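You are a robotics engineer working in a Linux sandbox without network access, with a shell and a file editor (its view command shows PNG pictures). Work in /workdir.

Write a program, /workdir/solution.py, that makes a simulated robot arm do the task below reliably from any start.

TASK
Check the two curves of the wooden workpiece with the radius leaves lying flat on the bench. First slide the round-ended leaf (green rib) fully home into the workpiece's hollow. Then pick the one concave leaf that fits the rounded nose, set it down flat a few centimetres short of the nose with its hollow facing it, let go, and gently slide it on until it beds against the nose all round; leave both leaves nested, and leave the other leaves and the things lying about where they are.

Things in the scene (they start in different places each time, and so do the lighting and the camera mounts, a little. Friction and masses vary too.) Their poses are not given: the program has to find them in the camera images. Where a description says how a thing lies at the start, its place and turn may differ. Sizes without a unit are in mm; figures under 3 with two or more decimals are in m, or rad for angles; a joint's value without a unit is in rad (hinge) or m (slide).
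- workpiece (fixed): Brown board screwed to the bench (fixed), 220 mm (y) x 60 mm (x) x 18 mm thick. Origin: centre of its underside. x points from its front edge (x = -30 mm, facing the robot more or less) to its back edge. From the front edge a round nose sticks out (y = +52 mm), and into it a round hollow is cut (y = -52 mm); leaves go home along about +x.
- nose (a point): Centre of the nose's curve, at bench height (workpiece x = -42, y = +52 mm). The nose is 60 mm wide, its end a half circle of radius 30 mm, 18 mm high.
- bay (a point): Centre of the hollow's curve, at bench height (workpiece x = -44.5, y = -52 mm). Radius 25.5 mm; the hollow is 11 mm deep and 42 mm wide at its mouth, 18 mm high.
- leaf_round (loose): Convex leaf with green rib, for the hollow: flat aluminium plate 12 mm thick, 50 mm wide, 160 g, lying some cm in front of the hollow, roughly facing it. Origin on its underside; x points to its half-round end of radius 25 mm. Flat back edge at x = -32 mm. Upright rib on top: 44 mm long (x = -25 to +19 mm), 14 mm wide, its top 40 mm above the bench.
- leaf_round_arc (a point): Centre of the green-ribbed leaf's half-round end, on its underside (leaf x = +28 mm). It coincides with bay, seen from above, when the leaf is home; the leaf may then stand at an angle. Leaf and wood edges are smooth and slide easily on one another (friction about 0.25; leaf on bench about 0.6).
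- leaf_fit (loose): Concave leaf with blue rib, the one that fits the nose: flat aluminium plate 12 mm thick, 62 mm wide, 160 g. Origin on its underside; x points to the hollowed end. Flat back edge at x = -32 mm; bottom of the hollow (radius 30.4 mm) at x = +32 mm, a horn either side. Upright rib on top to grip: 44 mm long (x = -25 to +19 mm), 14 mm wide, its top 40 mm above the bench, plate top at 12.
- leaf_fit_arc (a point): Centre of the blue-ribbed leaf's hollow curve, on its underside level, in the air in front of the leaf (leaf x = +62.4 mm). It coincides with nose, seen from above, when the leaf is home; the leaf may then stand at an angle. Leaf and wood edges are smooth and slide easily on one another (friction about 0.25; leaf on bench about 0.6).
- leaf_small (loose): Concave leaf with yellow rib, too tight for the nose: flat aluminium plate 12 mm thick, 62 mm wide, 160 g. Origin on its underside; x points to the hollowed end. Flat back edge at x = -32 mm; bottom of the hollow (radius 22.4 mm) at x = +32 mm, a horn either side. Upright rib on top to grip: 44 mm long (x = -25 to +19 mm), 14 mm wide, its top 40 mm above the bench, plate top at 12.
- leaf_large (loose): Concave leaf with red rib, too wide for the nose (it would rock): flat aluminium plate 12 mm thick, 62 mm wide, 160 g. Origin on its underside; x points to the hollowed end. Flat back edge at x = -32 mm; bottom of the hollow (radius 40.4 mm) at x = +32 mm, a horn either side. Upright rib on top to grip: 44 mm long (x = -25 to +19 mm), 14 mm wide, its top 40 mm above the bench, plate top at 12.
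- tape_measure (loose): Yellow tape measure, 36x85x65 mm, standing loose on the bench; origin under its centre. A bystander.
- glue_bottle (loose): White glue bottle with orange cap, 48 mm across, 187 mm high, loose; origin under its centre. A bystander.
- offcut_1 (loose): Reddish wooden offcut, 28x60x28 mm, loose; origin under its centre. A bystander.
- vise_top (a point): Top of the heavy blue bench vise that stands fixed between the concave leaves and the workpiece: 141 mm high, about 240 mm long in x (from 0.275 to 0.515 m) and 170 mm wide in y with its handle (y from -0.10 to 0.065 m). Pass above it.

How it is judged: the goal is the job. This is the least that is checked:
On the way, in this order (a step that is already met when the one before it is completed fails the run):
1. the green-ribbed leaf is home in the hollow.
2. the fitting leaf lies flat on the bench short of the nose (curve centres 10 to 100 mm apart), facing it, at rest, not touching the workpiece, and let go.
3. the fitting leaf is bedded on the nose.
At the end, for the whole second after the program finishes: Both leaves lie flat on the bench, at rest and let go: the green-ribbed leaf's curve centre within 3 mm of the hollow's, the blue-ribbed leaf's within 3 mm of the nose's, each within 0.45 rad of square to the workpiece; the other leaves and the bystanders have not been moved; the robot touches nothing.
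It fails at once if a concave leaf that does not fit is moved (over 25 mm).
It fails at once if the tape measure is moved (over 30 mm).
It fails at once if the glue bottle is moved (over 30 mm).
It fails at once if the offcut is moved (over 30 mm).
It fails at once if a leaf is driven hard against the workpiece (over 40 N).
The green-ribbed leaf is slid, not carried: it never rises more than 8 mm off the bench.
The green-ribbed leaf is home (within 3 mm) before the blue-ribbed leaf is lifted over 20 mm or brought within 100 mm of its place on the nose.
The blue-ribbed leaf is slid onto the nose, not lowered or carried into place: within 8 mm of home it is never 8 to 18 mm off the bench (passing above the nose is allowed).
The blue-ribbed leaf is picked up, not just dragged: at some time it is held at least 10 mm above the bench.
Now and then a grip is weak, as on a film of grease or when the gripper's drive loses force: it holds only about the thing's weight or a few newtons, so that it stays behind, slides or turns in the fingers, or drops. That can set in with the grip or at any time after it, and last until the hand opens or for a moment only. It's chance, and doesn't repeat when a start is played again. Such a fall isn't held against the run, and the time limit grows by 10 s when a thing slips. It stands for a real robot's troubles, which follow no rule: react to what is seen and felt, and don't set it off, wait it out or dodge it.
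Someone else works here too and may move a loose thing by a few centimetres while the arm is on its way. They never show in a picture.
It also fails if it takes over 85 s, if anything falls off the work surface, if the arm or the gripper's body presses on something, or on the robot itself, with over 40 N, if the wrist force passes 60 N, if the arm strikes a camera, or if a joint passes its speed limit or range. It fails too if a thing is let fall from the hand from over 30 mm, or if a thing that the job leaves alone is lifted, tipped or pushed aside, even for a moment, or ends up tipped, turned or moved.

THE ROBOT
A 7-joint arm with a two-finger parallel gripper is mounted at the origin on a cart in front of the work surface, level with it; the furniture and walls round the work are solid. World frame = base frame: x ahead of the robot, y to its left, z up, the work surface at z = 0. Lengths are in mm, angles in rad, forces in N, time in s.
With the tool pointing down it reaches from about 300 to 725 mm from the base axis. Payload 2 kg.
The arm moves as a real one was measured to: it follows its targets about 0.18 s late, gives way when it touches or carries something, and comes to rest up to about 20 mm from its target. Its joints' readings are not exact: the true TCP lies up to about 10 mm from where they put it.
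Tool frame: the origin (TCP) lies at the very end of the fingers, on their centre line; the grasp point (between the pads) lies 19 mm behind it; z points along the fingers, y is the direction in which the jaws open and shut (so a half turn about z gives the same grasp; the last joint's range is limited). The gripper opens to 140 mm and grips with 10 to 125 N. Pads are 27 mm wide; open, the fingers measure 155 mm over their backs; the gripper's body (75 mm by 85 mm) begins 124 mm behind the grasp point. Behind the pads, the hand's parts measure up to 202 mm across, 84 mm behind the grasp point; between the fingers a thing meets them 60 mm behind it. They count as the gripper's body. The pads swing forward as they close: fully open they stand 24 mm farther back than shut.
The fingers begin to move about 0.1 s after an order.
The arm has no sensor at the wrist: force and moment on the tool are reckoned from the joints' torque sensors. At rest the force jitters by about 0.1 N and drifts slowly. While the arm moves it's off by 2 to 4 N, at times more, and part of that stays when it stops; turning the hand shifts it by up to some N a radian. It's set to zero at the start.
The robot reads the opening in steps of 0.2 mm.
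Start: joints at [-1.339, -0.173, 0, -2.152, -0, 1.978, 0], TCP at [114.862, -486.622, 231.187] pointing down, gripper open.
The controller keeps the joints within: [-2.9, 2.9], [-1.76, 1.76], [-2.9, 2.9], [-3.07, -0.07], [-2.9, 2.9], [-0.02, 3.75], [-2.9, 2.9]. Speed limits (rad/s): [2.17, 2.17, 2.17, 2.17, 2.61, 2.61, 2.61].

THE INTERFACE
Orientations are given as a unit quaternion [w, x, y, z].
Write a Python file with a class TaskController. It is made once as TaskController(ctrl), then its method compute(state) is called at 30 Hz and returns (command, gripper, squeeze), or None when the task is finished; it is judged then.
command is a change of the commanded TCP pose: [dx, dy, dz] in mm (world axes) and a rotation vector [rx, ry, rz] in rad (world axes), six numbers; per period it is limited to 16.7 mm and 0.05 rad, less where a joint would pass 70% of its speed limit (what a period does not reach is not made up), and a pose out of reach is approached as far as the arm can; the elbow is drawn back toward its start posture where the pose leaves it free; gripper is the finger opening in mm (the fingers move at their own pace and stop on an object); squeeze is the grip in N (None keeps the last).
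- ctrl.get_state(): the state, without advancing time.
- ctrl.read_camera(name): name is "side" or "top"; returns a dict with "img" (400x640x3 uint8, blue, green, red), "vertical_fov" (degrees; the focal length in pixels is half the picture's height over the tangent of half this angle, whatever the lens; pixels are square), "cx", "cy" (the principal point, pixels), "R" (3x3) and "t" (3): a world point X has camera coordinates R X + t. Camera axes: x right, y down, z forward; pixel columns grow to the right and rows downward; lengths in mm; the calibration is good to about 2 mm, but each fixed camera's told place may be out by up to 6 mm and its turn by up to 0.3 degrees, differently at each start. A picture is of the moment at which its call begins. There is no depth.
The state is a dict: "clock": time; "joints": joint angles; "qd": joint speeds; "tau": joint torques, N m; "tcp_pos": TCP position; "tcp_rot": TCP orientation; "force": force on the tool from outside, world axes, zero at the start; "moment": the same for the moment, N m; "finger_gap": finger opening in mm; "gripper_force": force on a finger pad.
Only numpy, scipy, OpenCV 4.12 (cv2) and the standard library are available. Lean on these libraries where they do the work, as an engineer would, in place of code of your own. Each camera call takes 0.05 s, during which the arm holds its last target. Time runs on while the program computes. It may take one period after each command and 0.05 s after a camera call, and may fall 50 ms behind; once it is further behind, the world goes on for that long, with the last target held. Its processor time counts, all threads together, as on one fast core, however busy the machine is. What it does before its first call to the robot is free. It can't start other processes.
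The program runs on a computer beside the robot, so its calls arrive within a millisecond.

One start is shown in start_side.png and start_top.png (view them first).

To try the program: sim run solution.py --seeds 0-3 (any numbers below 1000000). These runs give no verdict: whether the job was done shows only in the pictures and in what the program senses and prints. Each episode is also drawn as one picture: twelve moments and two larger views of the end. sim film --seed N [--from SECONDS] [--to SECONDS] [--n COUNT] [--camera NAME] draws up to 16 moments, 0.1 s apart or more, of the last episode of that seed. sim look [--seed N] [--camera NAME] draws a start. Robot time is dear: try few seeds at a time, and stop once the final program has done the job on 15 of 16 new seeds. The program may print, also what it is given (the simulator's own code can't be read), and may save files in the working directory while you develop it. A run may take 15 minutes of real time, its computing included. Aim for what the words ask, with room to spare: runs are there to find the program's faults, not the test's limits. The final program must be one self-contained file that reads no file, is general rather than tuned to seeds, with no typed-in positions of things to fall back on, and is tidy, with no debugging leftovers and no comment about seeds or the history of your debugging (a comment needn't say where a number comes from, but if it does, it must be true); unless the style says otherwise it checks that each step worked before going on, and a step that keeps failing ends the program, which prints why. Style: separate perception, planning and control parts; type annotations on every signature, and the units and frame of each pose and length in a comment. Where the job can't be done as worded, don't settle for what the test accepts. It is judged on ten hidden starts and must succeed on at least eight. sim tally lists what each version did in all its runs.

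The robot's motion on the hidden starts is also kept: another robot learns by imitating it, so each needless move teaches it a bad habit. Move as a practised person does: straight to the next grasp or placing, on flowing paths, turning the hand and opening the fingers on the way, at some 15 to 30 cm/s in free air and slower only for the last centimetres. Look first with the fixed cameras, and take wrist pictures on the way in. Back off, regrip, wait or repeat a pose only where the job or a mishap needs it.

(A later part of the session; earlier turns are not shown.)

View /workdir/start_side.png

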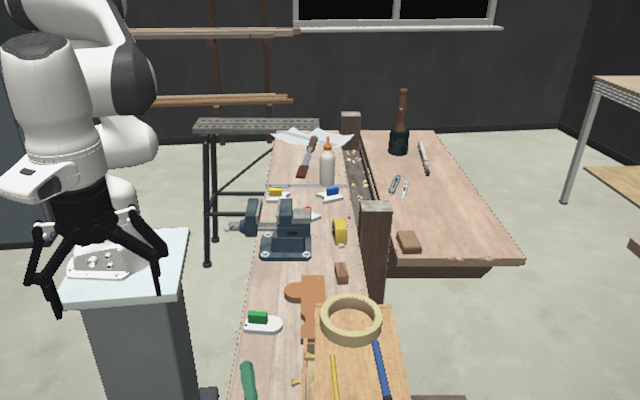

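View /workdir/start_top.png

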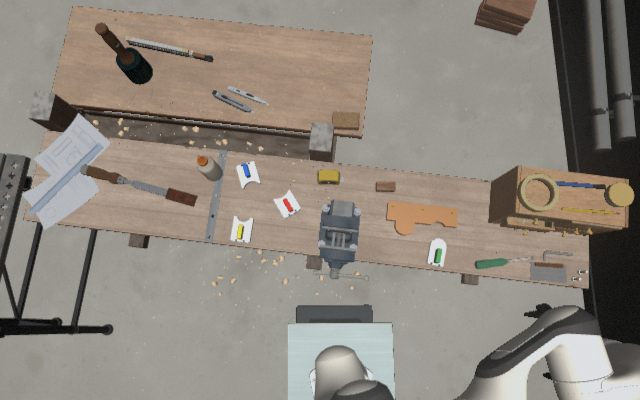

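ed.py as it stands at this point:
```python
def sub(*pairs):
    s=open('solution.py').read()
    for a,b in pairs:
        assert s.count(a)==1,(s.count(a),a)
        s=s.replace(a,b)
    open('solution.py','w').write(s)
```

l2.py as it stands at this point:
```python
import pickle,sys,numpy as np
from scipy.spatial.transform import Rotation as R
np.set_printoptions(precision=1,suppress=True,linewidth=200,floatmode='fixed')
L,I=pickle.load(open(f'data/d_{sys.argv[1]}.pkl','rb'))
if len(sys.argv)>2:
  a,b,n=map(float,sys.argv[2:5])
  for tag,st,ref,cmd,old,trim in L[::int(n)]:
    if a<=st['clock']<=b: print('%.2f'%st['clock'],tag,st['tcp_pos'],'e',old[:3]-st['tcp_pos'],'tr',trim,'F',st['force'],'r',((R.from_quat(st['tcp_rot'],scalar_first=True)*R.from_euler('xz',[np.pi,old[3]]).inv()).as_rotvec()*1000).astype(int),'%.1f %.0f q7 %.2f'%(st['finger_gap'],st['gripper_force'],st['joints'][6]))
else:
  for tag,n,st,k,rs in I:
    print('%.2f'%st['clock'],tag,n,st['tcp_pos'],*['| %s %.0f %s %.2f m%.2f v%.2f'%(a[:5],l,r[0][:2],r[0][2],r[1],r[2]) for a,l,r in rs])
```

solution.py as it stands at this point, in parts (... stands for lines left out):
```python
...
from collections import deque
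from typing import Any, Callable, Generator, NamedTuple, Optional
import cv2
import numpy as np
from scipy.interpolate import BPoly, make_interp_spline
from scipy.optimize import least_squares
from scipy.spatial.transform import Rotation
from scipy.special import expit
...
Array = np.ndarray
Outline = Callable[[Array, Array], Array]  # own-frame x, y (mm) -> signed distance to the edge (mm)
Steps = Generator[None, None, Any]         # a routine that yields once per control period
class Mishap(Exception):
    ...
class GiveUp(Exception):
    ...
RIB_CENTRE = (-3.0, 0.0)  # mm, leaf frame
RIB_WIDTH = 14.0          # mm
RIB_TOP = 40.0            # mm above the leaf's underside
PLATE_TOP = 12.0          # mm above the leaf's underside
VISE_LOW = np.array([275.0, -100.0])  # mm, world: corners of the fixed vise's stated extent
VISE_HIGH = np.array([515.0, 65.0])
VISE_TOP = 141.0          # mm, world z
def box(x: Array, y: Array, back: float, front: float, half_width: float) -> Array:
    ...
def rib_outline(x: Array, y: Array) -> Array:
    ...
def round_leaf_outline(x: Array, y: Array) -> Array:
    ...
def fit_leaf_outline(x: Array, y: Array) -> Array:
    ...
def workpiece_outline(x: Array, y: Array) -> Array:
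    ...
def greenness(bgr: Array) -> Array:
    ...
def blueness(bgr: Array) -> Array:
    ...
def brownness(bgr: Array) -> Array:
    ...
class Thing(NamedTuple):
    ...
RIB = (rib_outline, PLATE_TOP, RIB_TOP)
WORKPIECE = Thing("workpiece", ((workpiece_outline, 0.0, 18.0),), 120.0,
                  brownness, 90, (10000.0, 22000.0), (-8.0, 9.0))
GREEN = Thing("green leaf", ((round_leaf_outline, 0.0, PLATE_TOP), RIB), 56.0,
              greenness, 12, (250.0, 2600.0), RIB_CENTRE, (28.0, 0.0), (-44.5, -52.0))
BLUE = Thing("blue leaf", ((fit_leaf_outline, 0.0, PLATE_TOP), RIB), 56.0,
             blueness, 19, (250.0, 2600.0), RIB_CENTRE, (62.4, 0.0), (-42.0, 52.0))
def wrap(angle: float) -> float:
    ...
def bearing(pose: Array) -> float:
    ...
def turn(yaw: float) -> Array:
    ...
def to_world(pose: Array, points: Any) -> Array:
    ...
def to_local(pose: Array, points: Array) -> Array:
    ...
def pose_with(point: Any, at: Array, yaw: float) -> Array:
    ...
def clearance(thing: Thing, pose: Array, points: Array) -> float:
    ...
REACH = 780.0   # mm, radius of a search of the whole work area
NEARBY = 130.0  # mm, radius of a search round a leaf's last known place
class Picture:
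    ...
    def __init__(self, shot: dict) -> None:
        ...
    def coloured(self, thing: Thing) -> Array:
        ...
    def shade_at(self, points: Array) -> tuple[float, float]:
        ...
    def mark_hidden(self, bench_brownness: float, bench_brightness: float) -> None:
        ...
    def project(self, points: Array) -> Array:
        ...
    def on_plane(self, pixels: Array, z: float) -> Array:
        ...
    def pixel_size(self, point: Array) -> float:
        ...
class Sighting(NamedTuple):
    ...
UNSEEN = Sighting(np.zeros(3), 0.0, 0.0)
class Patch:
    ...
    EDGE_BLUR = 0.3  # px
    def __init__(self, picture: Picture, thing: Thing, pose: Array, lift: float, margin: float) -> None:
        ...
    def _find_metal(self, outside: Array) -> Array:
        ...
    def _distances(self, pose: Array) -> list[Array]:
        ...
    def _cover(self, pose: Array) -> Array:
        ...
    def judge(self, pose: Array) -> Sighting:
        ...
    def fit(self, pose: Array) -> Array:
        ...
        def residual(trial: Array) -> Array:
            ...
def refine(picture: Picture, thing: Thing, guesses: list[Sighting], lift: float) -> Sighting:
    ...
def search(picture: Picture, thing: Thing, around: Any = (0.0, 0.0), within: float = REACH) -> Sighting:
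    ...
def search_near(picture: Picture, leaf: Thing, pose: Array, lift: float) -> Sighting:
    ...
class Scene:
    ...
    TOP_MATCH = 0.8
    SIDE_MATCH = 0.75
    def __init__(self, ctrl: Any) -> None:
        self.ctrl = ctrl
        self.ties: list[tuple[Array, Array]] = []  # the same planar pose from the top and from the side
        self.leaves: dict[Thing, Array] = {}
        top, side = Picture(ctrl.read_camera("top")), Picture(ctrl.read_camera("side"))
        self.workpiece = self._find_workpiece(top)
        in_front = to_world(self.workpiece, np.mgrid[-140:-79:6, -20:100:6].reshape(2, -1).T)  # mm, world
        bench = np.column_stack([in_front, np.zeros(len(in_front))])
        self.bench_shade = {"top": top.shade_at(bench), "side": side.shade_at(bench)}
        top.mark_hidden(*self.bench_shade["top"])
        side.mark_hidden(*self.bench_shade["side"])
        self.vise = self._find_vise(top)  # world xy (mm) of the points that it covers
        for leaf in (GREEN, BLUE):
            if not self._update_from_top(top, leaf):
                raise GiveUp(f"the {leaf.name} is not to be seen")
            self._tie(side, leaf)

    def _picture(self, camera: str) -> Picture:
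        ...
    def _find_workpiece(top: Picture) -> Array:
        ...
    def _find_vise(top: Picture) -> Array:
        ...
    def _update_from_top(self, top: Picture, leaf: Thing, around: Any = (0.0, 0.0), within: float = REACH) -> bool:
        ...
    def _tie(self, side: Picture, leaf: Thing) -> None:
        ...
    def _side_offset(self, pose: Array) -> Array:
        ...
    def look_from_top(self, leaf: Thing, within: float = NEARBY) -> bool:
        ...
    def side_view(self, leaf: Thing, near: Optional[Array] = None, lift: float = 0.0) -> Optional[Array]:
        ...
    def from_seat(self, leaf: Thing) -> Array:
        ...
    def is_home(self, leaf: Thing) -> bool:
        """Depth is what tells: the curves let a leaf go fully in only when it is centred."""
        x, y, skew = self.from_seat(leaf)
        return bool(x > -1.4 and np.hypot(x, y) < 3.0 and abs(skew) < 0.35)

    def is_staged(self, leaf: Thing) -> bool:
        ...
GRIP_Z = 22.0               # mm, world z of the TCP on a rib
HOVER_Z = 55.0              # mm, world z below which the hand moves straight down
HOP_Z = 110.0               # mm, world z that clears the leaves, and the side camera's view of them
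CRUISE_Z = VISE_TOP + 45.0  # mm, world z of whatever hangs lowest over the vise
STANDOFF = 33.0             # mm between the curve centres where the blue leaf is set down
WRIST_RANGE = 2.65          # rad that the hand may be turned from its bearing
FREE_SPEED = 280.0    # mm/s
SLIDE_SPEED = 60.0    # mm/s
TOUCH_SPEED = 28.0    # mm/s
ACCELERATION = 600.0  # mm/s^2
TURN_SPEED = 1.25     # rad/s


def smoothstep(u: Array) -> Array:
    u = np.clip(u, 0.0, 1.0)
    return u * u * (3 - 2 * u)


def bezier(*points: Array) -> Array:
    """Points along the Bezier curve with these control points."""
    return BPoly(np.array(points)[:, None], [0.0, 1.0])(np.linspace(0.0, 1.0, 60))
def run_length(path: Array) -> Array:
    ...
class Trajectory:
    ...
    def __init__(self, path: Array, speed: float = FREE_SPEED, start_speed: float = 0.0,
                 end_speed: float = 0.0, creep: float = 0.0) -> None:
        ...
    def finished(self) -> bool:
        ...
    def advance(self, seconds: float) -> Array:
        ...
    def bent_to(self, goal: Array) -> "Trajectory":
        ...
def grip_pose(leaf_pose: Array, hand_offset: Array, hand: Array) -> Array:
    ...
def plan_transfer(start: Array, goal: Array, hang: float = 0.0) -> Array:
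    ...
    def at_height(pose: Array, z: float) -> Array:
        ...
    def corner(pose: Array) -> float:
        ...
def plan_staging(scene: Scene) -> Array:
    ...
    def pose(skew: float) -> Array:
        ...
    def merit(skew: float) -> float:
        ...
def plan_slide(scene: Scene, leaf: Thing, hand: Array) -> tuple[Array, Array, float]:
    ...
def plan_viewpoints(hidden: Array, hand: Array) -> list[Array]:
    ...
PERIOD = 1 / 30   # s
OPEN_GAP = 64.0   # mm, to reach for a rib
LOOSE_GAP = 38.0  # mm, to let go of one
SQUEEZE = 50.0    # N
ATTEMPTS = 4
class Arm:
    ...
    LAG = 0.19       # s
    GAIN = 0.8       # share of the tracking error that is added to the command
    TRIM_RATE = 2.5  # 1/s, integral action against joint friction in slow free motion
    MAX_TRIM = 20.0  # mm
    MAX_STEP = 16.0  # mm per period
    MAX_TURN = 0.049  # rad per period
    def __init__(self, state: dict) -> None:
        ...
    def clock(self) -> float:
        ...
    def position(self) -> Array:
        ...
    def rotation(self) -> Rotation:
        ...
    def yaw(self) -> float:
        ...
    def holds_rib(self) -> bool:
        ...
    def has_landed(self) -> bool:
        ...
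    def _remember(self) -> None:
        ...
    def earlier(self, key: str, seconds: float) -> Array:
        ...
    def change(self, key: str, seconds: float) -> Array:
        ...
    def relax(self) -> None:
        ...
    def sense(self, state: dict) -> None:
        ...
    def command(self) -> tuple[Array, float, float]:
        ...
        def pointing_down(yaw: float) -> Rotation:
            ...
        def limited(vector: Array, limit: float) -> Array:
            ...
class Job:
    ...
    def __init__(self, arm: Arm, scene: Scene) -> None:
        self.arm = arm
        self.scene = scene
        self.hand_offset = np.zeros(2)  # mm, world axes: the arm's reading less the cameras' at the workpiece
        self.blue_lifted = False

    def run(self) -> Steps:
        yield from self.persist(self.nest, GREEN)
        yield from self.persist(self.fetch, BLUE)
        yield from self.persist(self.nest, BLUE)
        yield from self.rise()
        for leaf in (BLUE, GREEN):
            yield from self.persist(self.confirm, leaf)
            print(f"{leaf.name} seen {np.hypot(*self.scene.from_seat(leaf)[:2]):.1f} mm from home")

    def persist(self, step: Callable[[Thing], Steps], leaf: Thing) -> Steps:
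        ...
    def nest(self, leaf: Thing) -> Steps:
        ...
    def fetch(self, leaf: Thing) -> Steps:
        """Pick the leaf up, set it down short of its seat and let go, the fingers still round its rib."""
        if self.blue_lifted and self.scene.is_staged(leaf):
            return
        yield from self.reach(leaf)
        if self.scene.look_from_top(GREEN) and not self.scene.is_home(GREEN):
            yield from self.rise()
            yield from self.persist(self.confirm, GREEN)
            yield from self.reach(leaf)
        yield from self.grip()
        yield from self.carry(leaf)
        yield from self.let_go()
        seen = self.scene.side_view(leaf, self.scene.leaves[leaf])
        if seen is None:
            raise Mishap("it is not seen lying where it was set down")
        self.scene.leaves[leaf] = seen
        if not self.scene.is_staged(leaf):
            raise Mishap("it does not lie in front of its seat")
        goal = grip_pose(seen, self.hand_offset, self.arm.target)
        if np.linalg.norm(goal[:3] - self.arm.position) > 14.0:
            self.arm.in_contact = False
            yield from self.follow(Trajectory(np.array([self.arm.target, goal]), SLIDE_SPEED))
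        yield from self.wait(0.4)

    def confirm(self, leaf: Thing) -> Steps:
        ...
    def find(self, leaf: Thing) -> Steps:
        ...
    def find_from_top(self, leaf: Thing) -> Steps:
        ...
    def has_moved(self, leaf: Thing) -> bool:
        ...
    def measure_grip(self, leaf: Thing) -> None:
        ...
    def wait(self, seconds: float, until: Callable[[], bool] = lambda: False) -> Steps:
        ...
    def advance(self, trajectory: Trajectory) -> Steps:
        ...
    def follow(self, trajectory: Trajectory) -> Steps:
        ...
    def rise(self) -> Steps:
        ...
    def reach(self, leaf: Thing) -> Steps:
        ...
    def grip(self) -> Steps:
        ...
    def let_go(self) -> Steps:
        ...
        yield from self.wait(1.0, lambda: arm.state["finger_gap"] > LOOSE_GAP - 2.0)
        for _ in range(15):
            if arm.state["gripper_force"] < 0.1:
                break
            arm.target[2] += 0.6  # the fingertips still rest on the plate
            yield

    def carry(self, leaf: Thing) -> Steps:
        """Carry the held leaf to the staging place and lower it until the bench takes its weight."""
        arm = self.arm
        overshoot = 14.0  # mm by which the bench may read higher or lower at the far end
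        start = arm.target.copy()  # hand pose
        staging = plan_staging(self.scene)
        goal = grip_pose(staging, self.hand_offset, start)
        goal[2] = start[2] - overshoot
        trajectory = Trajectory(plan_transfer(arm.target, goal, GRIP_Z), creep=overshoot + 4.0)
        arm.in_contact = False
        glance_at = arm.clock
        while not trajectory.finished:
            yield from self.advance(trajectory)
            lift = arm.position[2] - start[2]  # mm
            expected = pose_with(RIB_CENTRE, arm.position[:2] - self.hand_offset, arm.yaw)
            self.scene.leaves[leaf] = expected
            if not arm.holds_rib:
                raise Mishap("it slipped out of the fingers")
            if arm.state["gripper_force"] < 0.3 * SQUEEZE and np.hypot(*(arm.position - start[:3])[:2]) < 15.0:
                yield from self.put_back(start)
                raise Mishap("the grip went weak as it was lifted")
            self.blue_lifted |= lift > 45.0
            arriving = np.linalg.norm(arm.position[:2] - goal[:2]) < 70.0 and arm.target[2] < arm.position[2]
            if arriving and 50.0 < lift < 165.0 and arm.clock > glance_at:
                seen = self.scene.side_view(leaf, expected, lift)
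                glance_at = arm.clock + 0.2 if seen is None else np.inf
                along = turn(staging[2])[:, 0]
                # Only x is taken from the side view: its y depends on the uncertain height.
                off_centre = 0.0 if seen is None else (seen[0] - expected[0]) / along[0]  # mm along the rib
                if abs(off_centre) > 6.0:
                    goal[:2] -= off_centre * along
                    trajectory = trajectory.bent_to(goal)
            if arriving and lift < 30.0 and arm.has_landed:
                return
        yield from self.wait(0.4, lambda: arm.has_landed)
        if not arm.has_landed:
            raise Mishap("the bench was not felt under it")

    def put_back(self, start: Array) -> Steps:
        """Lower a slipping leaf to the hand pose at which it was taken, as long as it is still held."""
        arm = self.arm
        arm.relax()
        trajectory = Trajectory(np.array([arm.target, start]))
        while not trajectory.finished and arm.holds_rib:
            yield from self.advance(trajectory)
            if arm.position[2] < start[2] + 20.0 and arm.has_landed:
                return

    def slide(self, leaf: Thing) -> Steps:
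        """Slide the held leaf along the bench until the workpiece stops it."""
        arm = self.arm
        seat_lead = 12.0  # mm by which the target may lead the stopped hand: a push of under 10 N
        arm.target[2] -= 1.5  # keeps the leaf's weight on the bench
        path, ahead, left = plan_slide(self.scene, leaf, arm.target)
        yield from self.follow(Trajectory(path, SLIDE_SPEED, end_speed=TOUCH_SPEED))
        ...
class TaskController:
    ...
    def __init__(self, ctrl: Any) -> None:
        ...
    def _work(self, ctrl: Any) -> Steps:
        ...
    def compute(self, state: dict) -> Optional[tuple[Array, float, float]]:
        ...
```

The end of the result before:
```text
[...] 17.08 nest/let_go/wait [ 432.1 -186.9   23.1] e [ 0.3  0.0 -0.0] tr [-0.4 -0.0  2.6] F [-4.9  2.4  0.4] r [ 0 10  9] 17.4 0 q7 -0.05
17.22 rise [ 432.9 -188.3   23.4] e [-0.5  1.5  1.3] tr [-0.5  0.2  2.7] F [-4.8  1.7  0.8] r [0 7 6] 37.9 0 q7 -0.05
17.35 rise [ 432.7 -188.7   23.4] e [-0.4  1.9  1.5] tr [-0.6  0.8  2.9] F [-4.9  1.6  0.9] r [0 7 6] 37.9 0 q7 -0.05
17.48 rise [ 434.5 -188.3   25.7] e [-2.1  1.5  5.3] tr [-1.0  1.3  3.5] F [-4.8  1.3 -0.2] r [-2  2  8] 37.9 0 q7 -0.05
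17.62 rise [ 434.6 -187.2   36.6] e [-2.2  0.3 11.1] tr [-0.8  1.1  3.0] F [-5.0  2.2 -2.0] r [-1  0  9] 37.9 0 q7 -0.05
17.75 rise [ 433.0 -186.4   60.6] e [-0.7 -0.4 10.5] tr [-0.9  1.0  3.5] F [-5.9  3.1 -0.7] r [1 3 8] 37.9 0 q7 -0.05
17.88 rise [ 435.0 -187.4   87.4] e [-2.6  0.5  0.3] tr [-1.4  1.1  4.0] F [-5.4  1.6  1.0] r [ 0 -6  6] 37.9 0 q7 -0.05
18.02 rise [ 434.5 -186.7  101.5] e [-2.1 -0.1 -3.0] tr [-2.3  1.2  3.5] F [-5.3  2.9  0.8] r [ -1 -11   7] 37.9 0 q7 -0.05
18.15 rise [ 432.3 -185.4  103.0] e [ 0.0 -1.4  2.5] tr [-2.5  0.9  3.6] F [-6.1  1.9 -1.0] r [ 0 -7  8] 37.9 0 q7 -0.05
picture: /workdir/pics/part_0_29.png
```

```bash
cd /workdir; python3 - <<'E'
from ed import sub
sub(('x > -1.4 and','x > -1.0 and'))
E
cat solution.py devtail.py > inj.py; cat >> inj.py <<'E'
_sl=Job.slide;_ca=Job.carry;seen=set();N=[0]
def slide(s,leaf):
    first=leaf not in seen;seen.add(leaf);t0=s.arm.clock
    for _ in _sl(s,leaf):
        if first and s.arm.clock>t0+.45: s.arm.gap=20.
        yield
def carry(s,leaf):
    N[0]+=1;z=s.arm.position[2];g=_ca(s,leaf)
    while True:
        if N[0]==1 and s.arm.position[2]>z+25: s.arm.state['gripper_force']=6
        if N[0]==2 and s.arm.position[1]<-100 and s.arm.position[2]<z+45: s.arm.gap=30.
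        try: next(g)
        except StopIteration: return
        yield
Job.slide=slide;Job.carry=carry
E
sim run inj.py --seeds 30,10; sim tally | tail -2
```

View /workdir/pics/part_0_29.png

```text
seed 30: ran (35.02 s, 0.12 s of it while the program computed)
  peaks (forces smoothed over 0.04 s; joint_speed as a share of its limit): {'wrist_N': 40.99, 'joint_speed': 0.33}
  printed:
    4.6 s, green leaf, attempt 1: the fingers slid along the rib
    14.9 s, blue leaf, attempt 1: the grip went weak as it was lifted
    21.1 s, blue leaf, attempt 2: it slipped out of the fingers
    25.8 s, blue leaf, attempt 1: the fingers slid along the rib
    blue leaf seen 1.7 mm from home
    green leaf seen 1.7 mm from home
    END 31.7 side [ 1.61  0.47 -0.08] [ 1.13  1.27 -0.06] ho [-0.02 -0.06] ties 2
    TOP [ 1.29  0.03 -0.09] [ 1.34 -0.14 -0.09]
    98c950 q7max 0.3
seed 10: ran (35.89 s, 0.12 s of it while the program computed)
  peaks (forces smoothed over 0.04 s; joint_speed as a share of its limit): {'wrist_N': 39.97, 'joint_speed': 0.32}
  printed:
    4.8 s, green leaf, attempt 1: the fingers slid along the rib
    15.1 s, blue leaf, attempt 1: the grip went weak as it was lifted
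    21.4 s, blue leaf, attempt 2: it slipped out of the fingers
    25.9 s, blue leaf, attempt 1: the fingers slid along the rib
    blue leaf seen 0.7 mm from home
    green leaf seen 1.2 mm from home
    END 33.4 side [1.2  0.12 0.07] [ 0.69 -0.1  -0.1 ] ho [-2.24 -4.1 ] ties 2
    TOP [1.23 0.16 0.07] [ 0.84 -0.96 -0.12]
    8447f5 q7max 0.79
seed 10 drawn, picture: /workdir/pics/film_29_10.png
seed 30 drawn, picture: /workdir/pics/film_29_30.png
2 run
version 9, inj.py: 2 runs, on seeds 10,30; peak wrist force 41 N, highest fall 14 mm, largest shift of a thing to be left alone 0 mm
The program as it stands hasn't run.
```

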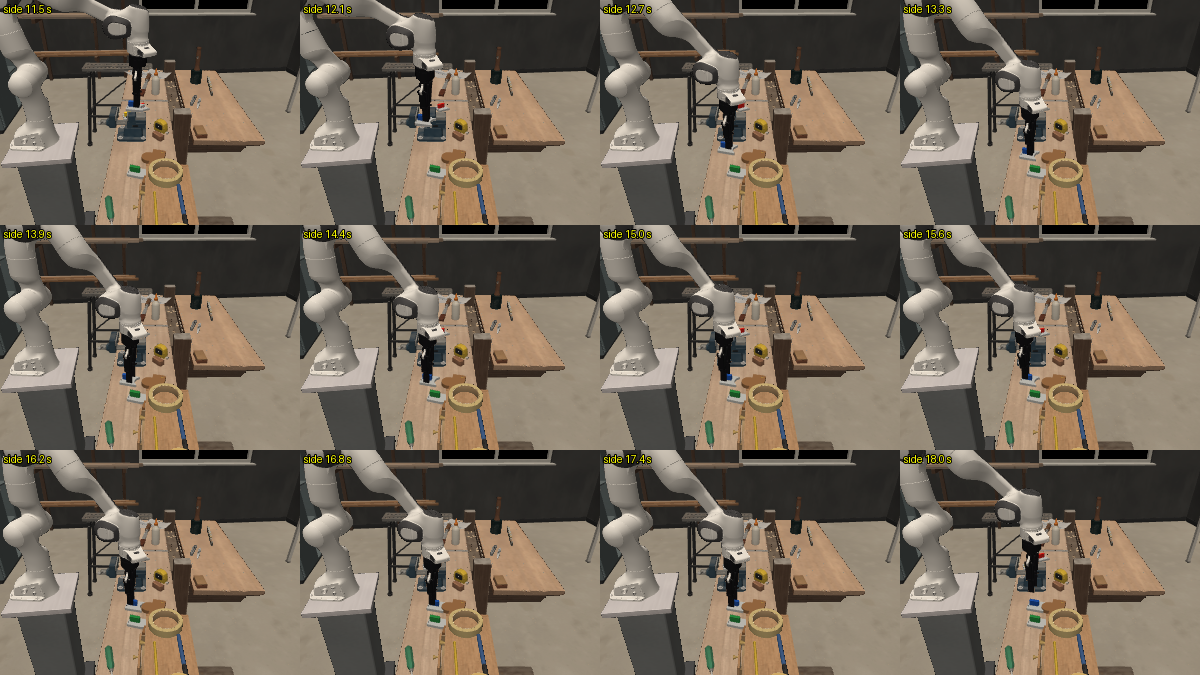

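```bash
cd /workdir; python3 l2.py 98c950 14.0 15.4 1;python3 l2.py 98c950 20.9 21.6 2
```

```text
14.00 fetch/carry [608.8 205.4  22.9] e [-2.1  2.0 11.1] tr [1.2 0.1 1.2] F [-3.4 -2.2 -3.5] r [-4  0 -9] 11.7 50 q7 0.22
14.03 fetch/carry [609.5 205.4  25.0] e [-2.8  1.8 13.4] tr [1.2 0.1 1.1] F [-2.6 -2.0 -4.4] r [-3 -2 -9] 11.7 50 q7 0.22
14.07 fetch/carry [609.8 205.5  28.2] e [-3.3  1.5 15.4] tr [1.1 0.1 1.1] F [-2.3 -2.4 -5.5] r [-2 -3 -9] 11.7 50 q7 0.22
14.10 fetch/carry [609.9 205.4  32.6] e [-3.5  1.2 16.9] tr [1.1 0.1 1.1] F [-3.0 -2.3 -5.2] r [-2 -3 -8] 11.7 50 q7 0.21
14.13 fetch/carry [609.7 205.2  38.4] e [-3.6  0.9 17.6] tr [1.1 0.1 1.0] F [-2.6 -2.6 -4.3] r [-2 -2 -8] 11.7 50 q7 0.21
14.17 fetch/carry [609.4 204.7  45.5] e [-3.7  0.6 17.6] tr [1.0 0.1 1.0] F [-1.9 -3.0 -3.3] r [-3 -1 -8] 11.7 50 q7 0.21
14.20 fetch/carry [609.0 204.0  54.0] e [0.0 0.0 0.0] tr [1.0 0.1 1.0] F [-1.3 -2.3 -3.4] r [-4  0 -8] 11.7 50 q7 0.21
14.23 fetch/carry [608.6 203.1  63.5] e [ 0.4  0.9 -9.5] tr [1.0 0.1 0.8] F [-2.2 -1.9 -3.4] r [-4  0 -8] 11.7 50 q7 0.20
14.27 fetch/carry [608.2 201.8  73.9] e [  0.8   2.2 -19.9] tr [1.0 0.2 0.6] F [-1.8 -2.9 -2.3] r [-5  0 -8] 11.7 50 q7 0.20
14.30 fetch/carry [607.8 200.3  84.3] e [  1.3   3.7 -30.3] tr [1.1 0.2 0.3] F [-1.6 -3.8  0.1] r [-5  0 -8] 11.7 50 q7 0.19
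14.33 fetch/carry [608.1 199.0  93.4] e [  1.0   5.0 -39.5] tr [1.1 0.3 0.1] F [-2.9 -5.0  2.3] r [-5 -4 -8] 11.7 50 q7 0.19
14.37 fetch/carry [609.1 198.1 100.0] e [ -0.1   5.9 -46.4] tr [ 1.1  0.3 -0.1] F [-1.2 -4.2  3.4] r [ -4 -11  -9] 11.7 50 q7 0.19
14.40 fetch/carry [610.1 197.6 103.0] e [ -1.2   6.6 -50.4] tr [ 1.1  0.4 -0.3] F [-1.3 -3.9  4.8] r [ -3 -15  -9] 11.7 50 q7 0.19
14.43 fetch/carry [610.4 197.4 102.0] e [ -1.5   6.9 -50.4] tr [ 1.0  0.5 -0.5] F [-1.1 -3.9  5.0] r [ -3 -17  -9] 11.7 50 q7 0.19
14.47 fetch/carry [610.2 197.7  97.0] e [ -1.4   6.8 -46.8] tr [ 1.0  0.5 -0.7] F [-0.5 -2.9  5.7] r [ -3 -16  -9] 11.7 50 q7 0.19
14.50 fetch/carry [609.8 198.5  88.5] e [ -1.2   6.2 -40.9] tr [ 1.0  0.6 -0.9] F [-1.2 -2.4  4.7] r [ -3 -14  -8] 11.7 50 q7 0.19
14.53 fetch/carry [609.1 199.7  77.4] e [ -0.7   5.3 -32.7] tr [ 1.0  0.6 -1.1] F [-1.0 -2.5  2.6] r [ -2 -10  -6] 11.7 50 q7 0.19
14.57 fetch/carry [608.1 201.1  64.5] e [  0.2   4.3 -23.1] tr [ 1.0  0.7 -1.3] F [-0.8 -1.7  1.0] r [-2 -4 -4] 11.7 50 q7 0.19
14.60 fetch/carry [606.9 202.6  51.1] e [  1.2   3.1 -12.7] tr [ 1.1  0.8 -1.5] F [-0.2 -1.6 -0.6] r [-1  1 -3] 11.7 50 q7 0.19
14.63 fetch/carry [605.7 204.0  38.1] e [ 2.1  2.0 -2.4] tr [ 1.2  1.0 -1.6] F [-0.1 -0.9 -1.1] r [-1  7 -1] 11.7 50 q7 0.19
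14.67 fetch/carry [604.7 205.3  26.0] e [3.0 1.0 7.3] tr [ 1.4  1.0 -1.4] F [ 0.1 -1.4 -2.6] r [ 0 12  0] 11.7 50 q7 0.19
14.70 fetch/carry [604.6 206.3  16.7] e [ 3.0  0.2 14.5] tr [ 1.5  1.0 -1.2] F [-8.8 -8.6 45.2] r [ 0 14  1] 11.7 64 q7 0.19
14.73 fetch/carry [606.5 206.5  17.0] e [ 0.9  0.2 12.3] tr [ 1.5  1.0 -1.0] F [-1.8 -2.7  1.2] r [-1 11  1] 11.7 77 q7 0.19
14.77 fetch/carry [607.9 206.9  17.7] e [-0.6 -0.0  9.8] tr [ 1.5  1.0 -0.8] F [-1.1 -0.2 -0.2] r [-1  7  2] 11.7 77 q7 0.19
14.80 fetch/carry [608.7 207.2  18.1] e [-1.5 -0.1  7.8] tr [ 1.4  1.0 -0.6] F [-1.6 -0.3 -0.8] r [-1  4  2] 11.7 77 q7 0.19
14.83 fetch/carry [608.9 207.3  18.5] e [-1.8 -0.1  6.0] tr [ 1.3  1.0 -0.4] F [-1.9 -0.9 -1.0] r [-1  3  3] 11.7 77 q7 0.19
14.87 let_go/wait [609.1 207.3  19.0] e [0.0 0.0 0.0] tr [ 1.3  1.0 -0.4] F [-1.8 -0.9 -0.6] r [-2  3  3] 11.7 77 q7 0.19
14.90 let_go/wait [609.3 207.4  19.3] e [-0.2 -0.0 -0.3] tr [ 1.3  1.0 -0.4] F [-1.8 -1.0 -0.5] r [-2  2  3] 11.7 77 q7 0.19
14.93 let_go/wait [609.3 207.3  19.3] e [-0.2  0.0 -0.3] tr [ 1.3  1.0 -0.4] F [-1.6 -1.2 -0.7] r [-3  2  3] 11.7 77 q7 0.19
14.97 let_go/wait [609.2 207.1  19.1] e [-0.1  0.2 -0.1] tr [ 1.3  1.0 -0.4] F [-1.8 -0.9 -0.9] r [-3  2  4] 11.7 77 q7 0.19
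15.00 let_go/wait [609.1 206.8  18.7] e [0.0 0.5 0.2] tr [ 1.3  1.0 -0.4] F [-1.5 -1.1 -0.7] r [-4  2  3] 11.7 77 q7 0.19
15.03 let_go/wait [608.9 206.3  18.2] e [0.1 1.0 0.8] tr [ 1.3  1.0 -0.4] F [-1.6 -0.9 -0.9] r [-5  3  3] 11.7 77 q7 0.19
15.07 let_go/wait [608.8 205.8  17.5] e [0.3 1.6 1.4] tr [ 1.3  1.0 -0.4] F [-1.6 -0.7 -0.5] r [-6  3  3] 11.7 77 q7 0.19
15.10 let_go/wait [608.6 205.3  16.9] e [0.5 2.0 2.1] tr [ 1.3  1.0 -0.4] F [-1.7 -1.1 -1.2] r [-7  4  2] 11.7 77 q7 0.19
15.13 let_go/wait [608.6 204.8  16.4] e [0.5 2.5 2.6] tr [ 1.3  1.0 -0.4] F [-2.2 -0.8  0.8] r [-7  5  2] 17.6 1 q7 0.19
15.17 let_go/wait [608.7 204.8  16.3] e [0.4 2.5 3.1] tr [ 1.3  1.0 -0.4] F [-2.0 -1.3  0.1] r [-7  5  1] 25.7 0 q7 0.19
15.20 let_go/wait [609.0 205.0  16.4] e [0.1 2.4 4.1] tr [ 1.3  1.0 -0.4] F [-1.5 -1.3  0.3] r [-6  4  0] 34.0 0 q7 0.19
15.23 rise [609.2 205.1  16.4] e [-0.1  2.3  4.0] tr [ 1.3  1.2 -0.2] F [-1.5 -1.5 -0.1] r [-6  3  0] 37.6 0 q7 0.19
15.27 rise [609.4 205.3  16.5] e [-0.3  2.1  4.0] tr [ 1.2  1.4 -0.1] F [-1.3 -1.6  0.3] r [-5  3  0] 37.9 0 q7 0.19
15.30 rise [609.5 205.4  16.5] e [-0.4  1.9  4.0] tr [1.2 1.6 0.1] F [-1.5 -1.6 -0.3] r [-5  2  0] 37.9 0 q7 0.19
15.33 rise [609.4 205.6  16.5] e [-0.3  1.7  4.0] tr [1.2 1.7 0.3] F [-1.5 -1.8 -0.1] r [-5  2  0] 37.9 0 q7 0.19
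15.37 rise [609.4 205.8  16.5] e [-0.3  1.5  4.0] tr [1.2 1.8 0.4] F [-1.5 -1.8 -0.2] r [-5  2  0] 37.9 0 q7 0.19
15.40 rise [609.3 206.0  16.6] e [-0.2  1.3  4.2] tr [1.1 1.9 0.6] F [-1.6 -2.0 -0.3] r [-5  2  0] 37.9 0 q7 0.19
20.95 fetch/carry [ 402.5 -210.3   61.6] e [4.0 1.3 4.7] tr [0.6 0.5 0.4] F [-1.5 -0.6 -4.6] r [-4 15 -6] 11.5 51 q7 -0.19
21.02 fetch/carry [ 401.1 -209.5   50.6] e [5.1 0.5 6.2] tr [1.1 0.6 0.8] F [-1.6 -0.3 -3.3] r [-1 18 -7] 11.5 51 q7 -0.20
21.08 fetch/carry [ 402.0 -209.0   44.1] e [ 4.2 -0.1  5.1] tr [1.7 0.6 1.1] F [-1.9 -0.5 -2.1] r [-1 17 -7] 17.4 0 q7 -0.20
21.15 let_go/wait [ 404.9 -208.8   41.4] e [-1.5 -0.1  1.0] tr [1.7 0.6 1.1] F [-1.4 -1.0 -0.3] r [-3 11 -6] 29.6 0 q7 -0.20
21.22 let_go/wait [ 407.2 -208.7   40.3] e [-3.9 -0.1  2.1] tr [1.7 0.6 1.1] F [-1.2 -1.0 -0.6] r [-5  6 -6] 30.0 0 q7 -0.20
21.28 let_go/wait [ 406.9 -208.9   40.0] e [-3.6 -0.0  2.4] tr [1.7 0.6 1.1] F [-2.1 -0.7 -0.3] r [-5  6 -6] 30.0 0 q7 -0.20
21.35 let_go/wait [ 406.2 -209.9   39.8] e [-2.9  1.0  2.5] tr [1.7 0.6 1.1] F [-2.4 -1.4 -0.1] r [-5  6 -7] 30.0 0 q7 -0.21
21.42 rise [ 405.5 -211.1   39.9] e [-2.2  2.2  3.0] tr [1.5 0.7 1.2] F [-2.1 -2.2 -0.1] r [-5  7 -8] 37.7 0 q7 -0.21
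21.48 rise [ 405.1 -211.9   39.9] e [-1.8  3.1  3.9] tr [1.2 1.2 1.5] F [-2.3 -1.8 -0.4] r [-5  6 -9] 37.9 0 q7 -0.21
21.55 rise [ 405.3 -212.0   40.2] e [-2.0  3.1  3.7] tr [0.9 1.7 1.8] F [-2.6 -1.8 -0.8] r [-5  6 -9] 37.9 0 q7 -0.21
```

```bash
cd /workdir; python3 - <<'E'
from ed import sub
s=open('solution.py').read()
def between(a,b): return s[s.index(a):s.index(b)]
sub((between('    def carry(','    def slide('),'''    def carry(self, leaf: Thing) -> Steps:
        """Carry the held leaf to the staging place and lower it until the bench takes its weight."""
        arm = self.arm
        arm.in_contact = False
        start = arm.target.copy()  # hand pose
        overshoot = 14.0           # mm by which the bench may read lower at the far end
        goal = grip_pose(plan_staging(self.scene), self.hand_offset, start)
        goal[2] = start[2] - overshoot
        trajectory = Trajectory(plan_transfer(start, goal, GRIP_Z), creep=overshoot + 4.0)
        glance_at = arm.clock
        while not trajectory.finished:
            yield from self.advance(trajectory)
            lift = arm.position[2] - start[2]  # mm
            expected = pose_with(RIB_CENTRE, arm.position[:2] - self.hand_offset, arm.yaw)
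            self.scene.leaves[leaf] = expected
            if not arm.holds_rib:
                raise Mishap("it slipped out of the fingers")
            if arm.state["gripper_force"] < 0.3 * SQUEEZE and np.linalg.norm(arm.position[:2] - start[:2]) < 15.0:
                raise Mishap("the grip went weak as it was lifted")
            arriving = np.linalg.norm(arm.position[:2] - goal[:2]) < 70.0 and arm.target[2] < arm.position[2]
            if arriving and lift < 30.0 and arm.has_landed:
                return
            if arriving and 50.0 < lift < 165.0 and arm.clock > glance_at:
                seen = self.scene.side_view(leaf, expected, lift)
                glance_at = arm.clock + 0.2 if seen is None else np.inf
                along = turn(goal[3])[:, 0]
                # Only x is taken from the side view: its y depends on the uncertain height.
                off_centre = 0.0 if seen is None else (seen[0] - expected[0]) / along[0]  # mm along the rib
                if abs(off_centre) > 6.0:
                    goal[:2] -= off_centre * along
                    trajectory = trajectory.bent_to(goal)
        yield from self.wait(0.4, lambda: arm.has_landed)
        if not arm.has_landed:
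            raise Mishap("the bench was not felt under it")

    def put_back(self, taken_at: Array) -> Steps:
        """If a leaf is still held in the air, come to rest and lower it to the hand pose it was taken at."""
        arm = self.arm
        yield from self.wait(0.4, lambda: not arm.holds_rib)
        far = np.linalg.norm(arm.target[:2] - taken_at[:2]) > 15.0
        if arm.position[2] - taken_at[2] < (20.0 if far else 2.0):
            return
        path = plan_transfer(arm.target, taken_at, GRIP_Z) if far else np.array([arm.target, taken_at])
        trajectory = Trajectory(path, creep=8.0)
        while arm.holds_rib and not trajectory.finished:
            yield from self.advance(trajectory)
            if arm.position[2] - taken_at[2] < 20.0 and arm.has_landed:
                return

'''),
('''        yield from self.carry(leaf)
''','''        taken_at = self.arm.target.copy()  # hand pose
        try:
            yield from self.carry(leaf)
        except Mishap:
            yield from self.put_back(taken_at)
            raise
'''),
('        self.blue_lifted = False\n',''),
('if self.blue_lifted and self.scene.is_staged(leaf):','if self.scene.is_staged(leaf):'),
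('''def smoothstep(u: Array) -> Array:
''','''def smoothstep(u: Array) -> Array:
    """Ease from 0 to 1 as u goes from 0 to 1."""
'''),
('''        for leaf in (BLUE, GREEN):
            yield from self.persist(self.confirm''','''        for leaf in (GREEN, BLUE):
            yield from self.persist(self.confirm'''),
)
E
sed -n '/^_sl=/,$p' inj.py > injtail.py; cat solution.py devtail.py injtail.py > inj.py; sim run inj.py --seeds 30;  sim tally | tail -2; sed -n '/^class Job/,/def carry/p' solution.py; awk 'length>120' solution.py
```

```text
seed 30: ran (35.88 s, 0.17 s of it while the program computed)
  peaks (forces smoothed over 0.04 s; joint_speed as a share of its limit): {'wrist_N': 9.13, 'joint_speed': 0.33}
  printed:
    4.6 s, green leaf, attempt 1: the fingers slid along the rib
    15.8 s, blue leaf, attempt 1: the grip went weak as it was lifted
    22.0 s, blue leaf, attempt 2: it slipped out of the fingers
    26.6 s, blue leaf, attempt 1: the fingers slid along the rib
    31.1 s, blue leaf, attempt 2: the fingers slid along the rib
    green leaf seen 1.5 mm from home
    blue leaf seen 2.5 mm from home
    END 32.5 side [ 1.42  0.59 -0.08] [0.95 2.3  0.05] ho [-0.31 -1.38] ties 2
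    TOP [ 1.13 -0.2  -0.1 ] [1.1  0.11 0.03]
    98c950 q7max 0.28
seed 30 drawn, picture: /workdir/pics/film_30_30.png
1 run
version 10, inj.py: 1 runs, on seeds 30; peak wrist force 9 N, highest fall 14 mm, largest shift of a thing to be left alone 0 mm
The program as it stands hasn't run.
class Job:
    """The steps of the task, each checked, and tried again after a mishap."""

    def __init__(self, arm: Arm, scene: Scene) -> None:
        self.arm = arm
        self.scene = scene
        self.hand_offset = np.zeros(2)  # mm, world axes: the arm's reading less the cameras' at the workpiece

    def run(self) -> Steps:
        yield from self.persist(self.nest, GREEN)
        yield from self.persist(self.fetch, BLUE)
        yield from self.persist(self.nest, BLUE)
        yield from self.rise()
        for leaf in (GREEN, BLUE):
            yield from self.persist(self.confirm, leaf)
            print(f"{leaf.name} seen {np.hypot(*self.scene.from_seat(leaf)[:2]):.1f} mm from home")

    def persist(self, step: Callable[[Thing], Steps], leaf: Thing) -> Steps:
        """Do a step; after a mishap let go, find the leaf afresh and try again."""
        for attempt in range(1, ATTEMPTS + 1):
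            try:
                return (yield from step(leaf))
            except Mishap as mishap:
                print(f"{self.arm.clock:.1f} s, {leaf.name}, attempt {attempt}: {mishap}")
            yield from self.let_go()
            yield from self.rise()
            yield from self.find(leaf)
        raise GiveUp(f"step '{step.__name__}' failed {ATTEMPTS} times on the {leaf.name}")

    # Steps

    def nest(self, leaf: Thing) -> Steps:
        """Take the leaf by its rib, slide it home and let go."""
        if self.scene.is_home(leaf):
            return
        if self.arm.position[2] > HOVER_Z:
            yield from self.reach(leaf)
        yield from self.grip()
        self.measure_grip(leaf)
        yield from self.slide(leaf)
        seen = self.scene.side_view(leaf, self.scene.leaves[leaf])
        if seen is not None:
            self.scene.leaves[leaf] = seen
        short = -self.scene.from_seat(leaf)[0]  # mm
        if short > 4.0:
            raise Mishap(f"it stopped {short:.0f} mm short of home")
        yield from self.let_go()

    def fetch(self, leaf: Thing) -> Steps:
        """Pick the leaf up, set it down short of its seat and let go, the fingers still round its rib."""
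        if self.scene.is_staged(leaf):
            return
        yield from self.reach(leaf)
        if self.scene.look_from_top(GREEN) and not self.scene.is_home(GREEN):
            yield from self.rise()
            yield from self.persist(self.confirm, GREEN)
            yield from self.reach(leaf)
        yield from self.grip()
        taken_at = self.arm.target.copy()  # hand pose
        try:
            yield from self.carry(leaf)
        except Mishap:
            yield from self.put_back(taken_at)
            raise
        yield from self.let_go()
        seen = self.scene.side_view(leaf, self.scene.leaves[leaf])
        if seen is None:
            raise Mishap("it is not seen lying where it was set down")
        self.scene.leaves[leaf] = seen
        if not self.scene.is_staged(leaf):
            raise Mishap("it does not lie in front of its seat")
        goal = grip_pose(seen, self.hand_offset, self.arm.target)
        if np.linalg.norm(goal[:3] - self.arm.position) > 14.0:
            self.arm.in_contact = False
            yield from self.follow(Trajectory(np.array([self.arm.target, goal]), SLIDE_SPEED))
        yield from self.wait(0.4)

    def confirm(self, leaf: Thing) -> Steps:
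        """Check that the leaf is home, from above if the side view leaves a doubt; nest it again if not."""
        seen = self.scene.side_view(leaf, self.scene.leaves[leaf])
        if seen is not None:
            self.scene.leaves[leaf] = seen
            if self.scene.is_home(leaf):
                return
        yield from self.find_from_top(leaf)
        if not self.scene.is_home(leaf):
            yield from self.nest(leaf)
            yield from self.find_from_top(leaf)
            if not self.scene.is_home(leaf):
                raise Mishap("it does not stay home")

    # Looking

    def find(self, leaf: Thing) -> Steps:
        """Find a leaf again, without moving if the side camera sees it well."""
        seen = self.scene.side_view(leaf)
        if seen is None:
            yield from self.find_from_top(leaf)
        else:
            self.scene.leaves[leaf] = seen
        if clearance(leaf, self.scene.leaves[leaf], self.scene.vise) < -10.0:
            raise GiveUp(f"the {leaf.name} lies on the vise")

    def find_from_top(self, leaf: Thing) -> Steps:
        """Swing the arm out of the top camera's way and find the leaf."""
        if self.scene.look_from_top(leaf, REACH):
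            return
        for viewpoint in plan_viewpoints(self.scene.leaves[leaf], self.arm.target):
            yield from self.follow(Trajectory(plan_transfer(self.arm.target, viewpoint)))
            if self.scene.look_from_top(leaf, REACH):
                return
        raise GiveUp(f"the {leaf.name} is not seen lying flat on the bench")

    def has_moved(self, leaf: Thing) -> bool:
        """Glance at the leaf that the hand is heading for, with the camera that can see it."""
        before = self.scene.leaves[leaf]
        if abs(bearing(self.arm.position) - bearing(before)) > 0.33:
            self.scene.look_from_top(leaf)
            seen, noise = self.scene.leaves[leaf], 3.0  # mm
        else:
            seen, noise = self.scene.side_view(leaf), 8.0
        if seen is None or max(np.hypot(*(seen - before)[:2]), leaf.radius * abs(wrap(seen[2] - before[2]))) < noise:
            return False
        self.scene.leaves[leaf] = seen
        print(f"{self.arm.clock:.1f} s: the {leaf.name} has been moved")
        return True

    def measure_grip(self, leaf: Thing) -> None:
        """See where the jaws have centred the leaf, which also shows how far the arm reads to the side."""
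        yaw = self.arm.target[3]
        expected = pose_with(RIB_CENTRE, self.arm.position[:2] - self.hand_offset, yaw)
        seen = self.scene.side_view(leaf, expected)
        rib = to_world(expected if seen is None else seen, RIB_CENTRE)  # mm, world
        self.scene.leaves[leaf] = pose_with(RIB_CENTRE, rib, yaw)
        across = turn(yaw)[:, 1]
        self.hand_offset = across * (across @ (self.arm.position[:2] - rib))

    # Moves

    def wait(self, seconds: float, until: Callable[[], bool] = lambda: False) -> Steps:
        end = self.arm.clock + seconds
        while self.arm.clock < end and not until():
            yield

    def advance(self, trajectory: Trajectory) -> Steps:
        """One period along a trajectory."""
        self.arm.target = trajectory.advance(self.arm.elapsed)
        yield
        if np.linalg.norm(self.arm.change("force", 0.4)) > 20.0:
            self.arm.relax()
            raise Mishap("the hand ran into something")

    def follow(self, trajectory: Trajectory) -> Steps:
        while not trajectory.finished:
            yield from self.advance(trajectory)

    def rise(self) -> Steps:
        """Lift the open hand clear of the leaves."""
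        self.arm.in_contact = False
        start = self.arm.target
        if start[2] < HOP_Z - 5.0:
            trajectory = Trajectory(np.array([start, [start[0], start[1], HOP_Z, start[3]]]))
            while not trajectory.finished:
                self.arm.target = trajectory.advance(self.arm.elapsed)
                yield

    def reach(self, leaf: Thing) -> Steps:
        """Bring the open fingers down either side of the rib, following the leaf if it is moved."""
        arm = self.arm
        arm.in_contact = False
        goal = grip_pose(self.scene.leaves[leaf], self.hand_offset, arm.target)
        trajectory = Trajectory(plan_transfer(arm.target, goal))
        glance_at = arm.clock + 0.6
        while not trajectory.finished:
            yield from self.advance(trajectory)
            if arm.target[2] > RIB_TOP:
                arm.gap = OPEN_GAP
            near = np.linalg.norm(arm.position - goal[:3])  # mm
            if near < 40.0 and arm.change("force", 0.3)[2] > 7.0:
                if arm.position[2] > RIB_TOP - 13.0:
                    raise Mishap("a finger came down on something")
                arm.relax()
                arm.target[2] += 8.0  # off the plate, with room for the pads to swing forward
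                break
            if arm.clock > glance_at and 45.0 < near < 450.0:
                glance_at = arm.clock + 0.3
                if self.has_moved(leaf):
                    goal = grip_pose(self.scene.leaves[leaf], self.hand_offset, arm.target)
                    trajectory = trajectory.bent_to(goal)
        yield from self.wait(0.8, lambda: np.linalg.norm(arm.position - arm.target[:3]) < 3.0)

    def grip(self) -> Steps:
        arm = self.arm
        arm.gap, arm.in_contact = 0.0, True
        yield from self.wait(0.9, lambda: arm.state["finger_gap"] < RIB_WIDTH + 1.0)
        yield from self.wait(0.12)
        if not arm.holds_rib:
            raise Mishap(f"the fingers closed to {arm.state['finger_gap']:.0f} mm, not on the rib")
        arm.relax()

    def let_go(self) -> Steps:
        """Take the load off the hand, then open it until it touches nothing."""
        arm = self.arm
        arm.in_contact = True
        if arm.target[2] < HOVER_Z:
            arm.relax()
            yield from self.wait(0.12)
            arm.target[2] += 1.5
        arm.gap = max(arm.gap, LOOSE_GAP)
        yield from self.wait(1.0, lambda: arm.state["finger_gap"] > LOOSE_GAP - 2.0)
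        for _ in range(15):
            if arm.state["gripper_force"] < 0.1:
                break
            arm.target[2] += 0.6  # the fingertips still rest on the plate
            yield

    def carry(self, leaf: Thing) -> Steps:
```

```bash
cd /workdir; python3 l2.py 98c950 | sed -n '2p'; python3 l2.py 98c950 | tail -12; python3 l2.py 98c950 28.8 31.4 3
```

```text
0.05  side [ 114.5 -485.0  229.5] | workp 0 [ 536.7 -293.8] -0.24 m1.00 v1.00 | green 0 [ 417.7 -312.0] -0.40 m0.98 v1.00 | green 0 [ 424.2 -306.0] -0.43 m0.96 v1.00 | blue  0 [609.2 211.4] 0.19 m0.99 v1.00 | blue  0 [615.8 217.8] 0.17 m0.97 v1.00
23.27 rise side [ 404.3 -206.3  106.0] | blue  0 [ 418.2 -202.0] -0.25 m0.96 v1.00
23.89 nest/reach side [ 406.9 -209.7   68.7] | blue  0 [ 418.1 -201.9] -0.25 m0.96 v0.98
25.07 nest/grip/wait side [ 407.8 -208.8   22.8] | blue  0 [ 418.4 -202.3] -0.25 m0.98 v0.78
27.99 rise side [ 452.2 -222.4  102.8] | blue  0 [ 436.1 -210.1] -0.25 m0.96 v1.00
28.61 nest/reach side [ 428.9 -217.0   69.6] | blue  0 [ 436.0 -209.9] -0.25 m0.98 v0.97
29.79 nest/grip/wait side [ 425.9 -216.5   23.4] | blue  0 [ 437.0 -210.0] -0.25 m0.97 v0.79
32.48 rise side [ 452.1 -221.5  102.8] | blue  0 [ 455.1 -213.5] -0.22 m0.94 v0.91
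32.52 rise side [ 452.1 -221.4  103.2] | green 0 [ 462.5 -318.4] -0.35 m0.93 v0.64
32.58 rise side [ 452.4 -221.6  104.0] | blue  0 [ 455.1 -213.5] -0.22 m0.94 v0.91
32.62 rise top [ 453.0 -221.9  105.1] | blue  0 [ 569.5 -749.5] -1.67 m0.78 v0.10 | blue  0 [ 569.5 -749.5] -1.67 m0.77 v0.10
34.48 find_from_top/follow top [469.7  15.6 184.4] | blue  0 [ 448.6 -219.9] -0.22 m0.98 v0.94
34.52 find_from_top/follow top [469.7  17.3 184.4] | green 0 [ 455.8 -324.5] -0.35 m0.99 v0.96
28.82 nest/reach [ 419.4 -212.8   40.5] e [ 7.0 -4.0 -1.6] tr [-1.6 -0.5  2.8] F [-1.6 -3.4 -0.7] r [  3   5 -11] 64.0 0 q7 -0.24
28.93 nest/reach [ 421.6 -213.6   33.6] e [ 4.8 -3.2 -1.1] tr [-0.6 -1.2  2.7] F [-2.6 -3.2 -1.0] r [  1   3 -10] 64.0 0 q7 -0.24
29.02 nest/reach [ 423.2 -214.6   28.3] e [ 3.2 -2.3 -1.1] tr [ 0.4 -1.8  2.5] F [-1.9 -2.8 -1.3] r [ 0  2 -9] 64.0 0 q7 -0.24
29.12 nest/reach/wait [ 423.4 -215.2   24.8] e [ 3.1 -1.6 -0.6] tr [ 1.1 -2.3  2.4] F [-2.2 -2.3 -1.3] r [  0   4 -10] 64.0 0 q7 -0.24
29.23 nest/reach/wait [ 423.3 -215.6   22.8] e [ 3.1 -1.2 -0.5] tr [ 1.9 -2.6  2.4] F [-2.8 -2.5 -1.3] r [  1   5 -10] 64.0 0 q7 -0.24
29.32 nest/grip/wait [ 423.6 -215.9   22.3] e [ 2.8 -0.9 -0.3] tr [ 2.4 -2.8  2.3] F [-3.1 -2.4 -1.2] r [  0   4 -10] 64.0 0 q7 -0.24
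29.43 nest/grip/wait [ 424.4 -215.9   22.7] e [ 2.1 -0.9 -0.7] tr [ 2.4 -2.8  2.3] F [-3.0 -2.1 -1.1] r [ 0  3 -9] 64.0 0 q7 -0.24
29.52 nest/grip/wait [ 425.1 -216.0   23.1] e [ 1.3 -0.8 -1.1] tr [ 2.4 -2.8  2.3] F [-3.0 -1.8 -1.2] r [ 0  2 -9] 41.6 0 q7 -0.24
29.62 nest/grip/wait [ 425.2 -216.0   23.1] e [ 1.3 -0.8 -1.1] tr [ 2.4 -2.8  2.3] F [-3.3 -2.0 -1.1] r [ 0  2 -9] 16.6 0 q7 -0.24
29.73 nest/grip/wait [ 425.9 -216.5   23.6] e [ 0.5 -0.3 -1.6] tr [ 2.4 -2.8  2.3] F [-3.6 -2.1 -1.9] r [ 0  1 -9] 11.5 50 q7 -0.24
29.88 nest/slide [ 425.9 -216.6   23.4] e [-0.0  0.1 -0.1] tr [ 2.4 -2.8  2.3] F [-4.1 -1.7  1.2] r [ 0  1 -9] 11.5 51 q7 -0.24
29.98 nest/slide [ 425.9 -216.6   23.4] e [ 0.3  0.1 -1.2] tr [ 2.4 -2.8  2.3] F [-4.0 -2.4  0.1] r [ 0  1 -9] 12.2 37 q7 -0.24
30.07 nest/slide [ 426.4 -216.5   23.5] e [ 2.6 -0.3 -1.6] tr [ 2.4 -2.8  2.3] F [-4.4 -2.2 -0.7] r [ 0  1 -8] 12.4 31 q7 -0.24
30.18 nest/slide [ 428.4 -216.5   23.5] e [ 4.1 -0.9 -1.6] tr [ 2.4 -2.8  2.3] F [-4.9 -1.8 -0.5] r [-1  0 -6] 12.4 31 q7 -0.24
30.27 nest/slide [ 432.4 -217.2   23.5] e [ 2.9 -0.9 -1.6] tr [ 2.4 -2.8  2.3] F [-4.3 -1.1 -0.1] r [-2 -1 -4] 12.4 31 q7 -0.24
30.38 nest/slide [ 436.9 -218.6   23.5] e [ 1.1 -0.1 -1.6] tr [ 2.4 -2.8  2.3] F [-4.0 -1.1  1.0] r [-3 -3 -2] 12.4 31 q7 -0.24
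30.48 nest/slide [ 440.6 -220.2   23.5] e [ 0.1  0.8 -1.6] tr [ 2.4 -2.8  2.3] F [-4.0 -0.7  1.7] r [-4 -6 -2] 12.4 31 q7 -0.24
30.57 nest/slide [ 442.1 -220.4   23.3] e [ 1.3  0.3 -1.4] tr [ 2.4 -2.8  2.3] F [-4.8  0.0  2.3] r [-3 -4 -1] 12.4 31 q7 -0.24
30.68 nest/slide [ 443.3 -220.1   23.3] e [ 2.8 -0.8 -1.4] tr [ 2.4 -2.8  2.3] F [-4.9 -0.1  2.1] r [-3 -2  0] 12.4 31 q7 -0.24
30.77 nest/slide [ 445.0 -219.9   23.3] e [ 3.8 -1.8 -1.4] tr [ 2.4 -2.8  2.3] F [-5.8  0.1  2.0] r [-2 -1  2] 12.4 31 q7 -0.24
30.88 nest/slide [ 446.9 -220.3   23.0] e [ 4.7 -2.1 -1.1] tr [ 2.4 -2.8  2.3] F [-5.8  0.6  1.3] r [-1  0  3] 12.6 31 q7 -0.24
30.98 nest/slide [ 449.5 -221.0   22.5] e [ 4.7 -1.9 -0.6] tr [ 2.4 -2.8  2.3] F [-5.3  1.2  1.5] r [-1  1  4] 12.6 31 q7 -0.24
31.07 let_go/wait [ 452.4 -221.7   22.1] e [0.0 0.0 0.0] tr [ 2.4 -2.8  2.3] F [-4.9  0.8  1.7] r [-1  1  5] 12.6 31 q7 -0.24
31.18 let_go/wait [ 454.7 -222.3   21.8] e [-2.2  0.6  0.4] tr [ 2.4 -2.8  2.3] F [-3.0  1.0  2.3] r [0 1 6] 12.6 31 q7 -0.24
31.27 let_go/wait [ 454.7 -222.3   21.7] e [-2.3  0.6  0.4] tr [ 2.4 -2.8  2.3] F [-2.7  0.6  2.1] r [0 1 6] 12.6 31 q7 -0.24
31.38 let_go/wait [ 454.6 -222.5   21.7] e [-2.2  0.8  0.9] tr [ 2.4 -2.8  2.3] F [-1.5 -0.7  0.3] r [0 1 5] 26.6 0 q7 -0.24
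```

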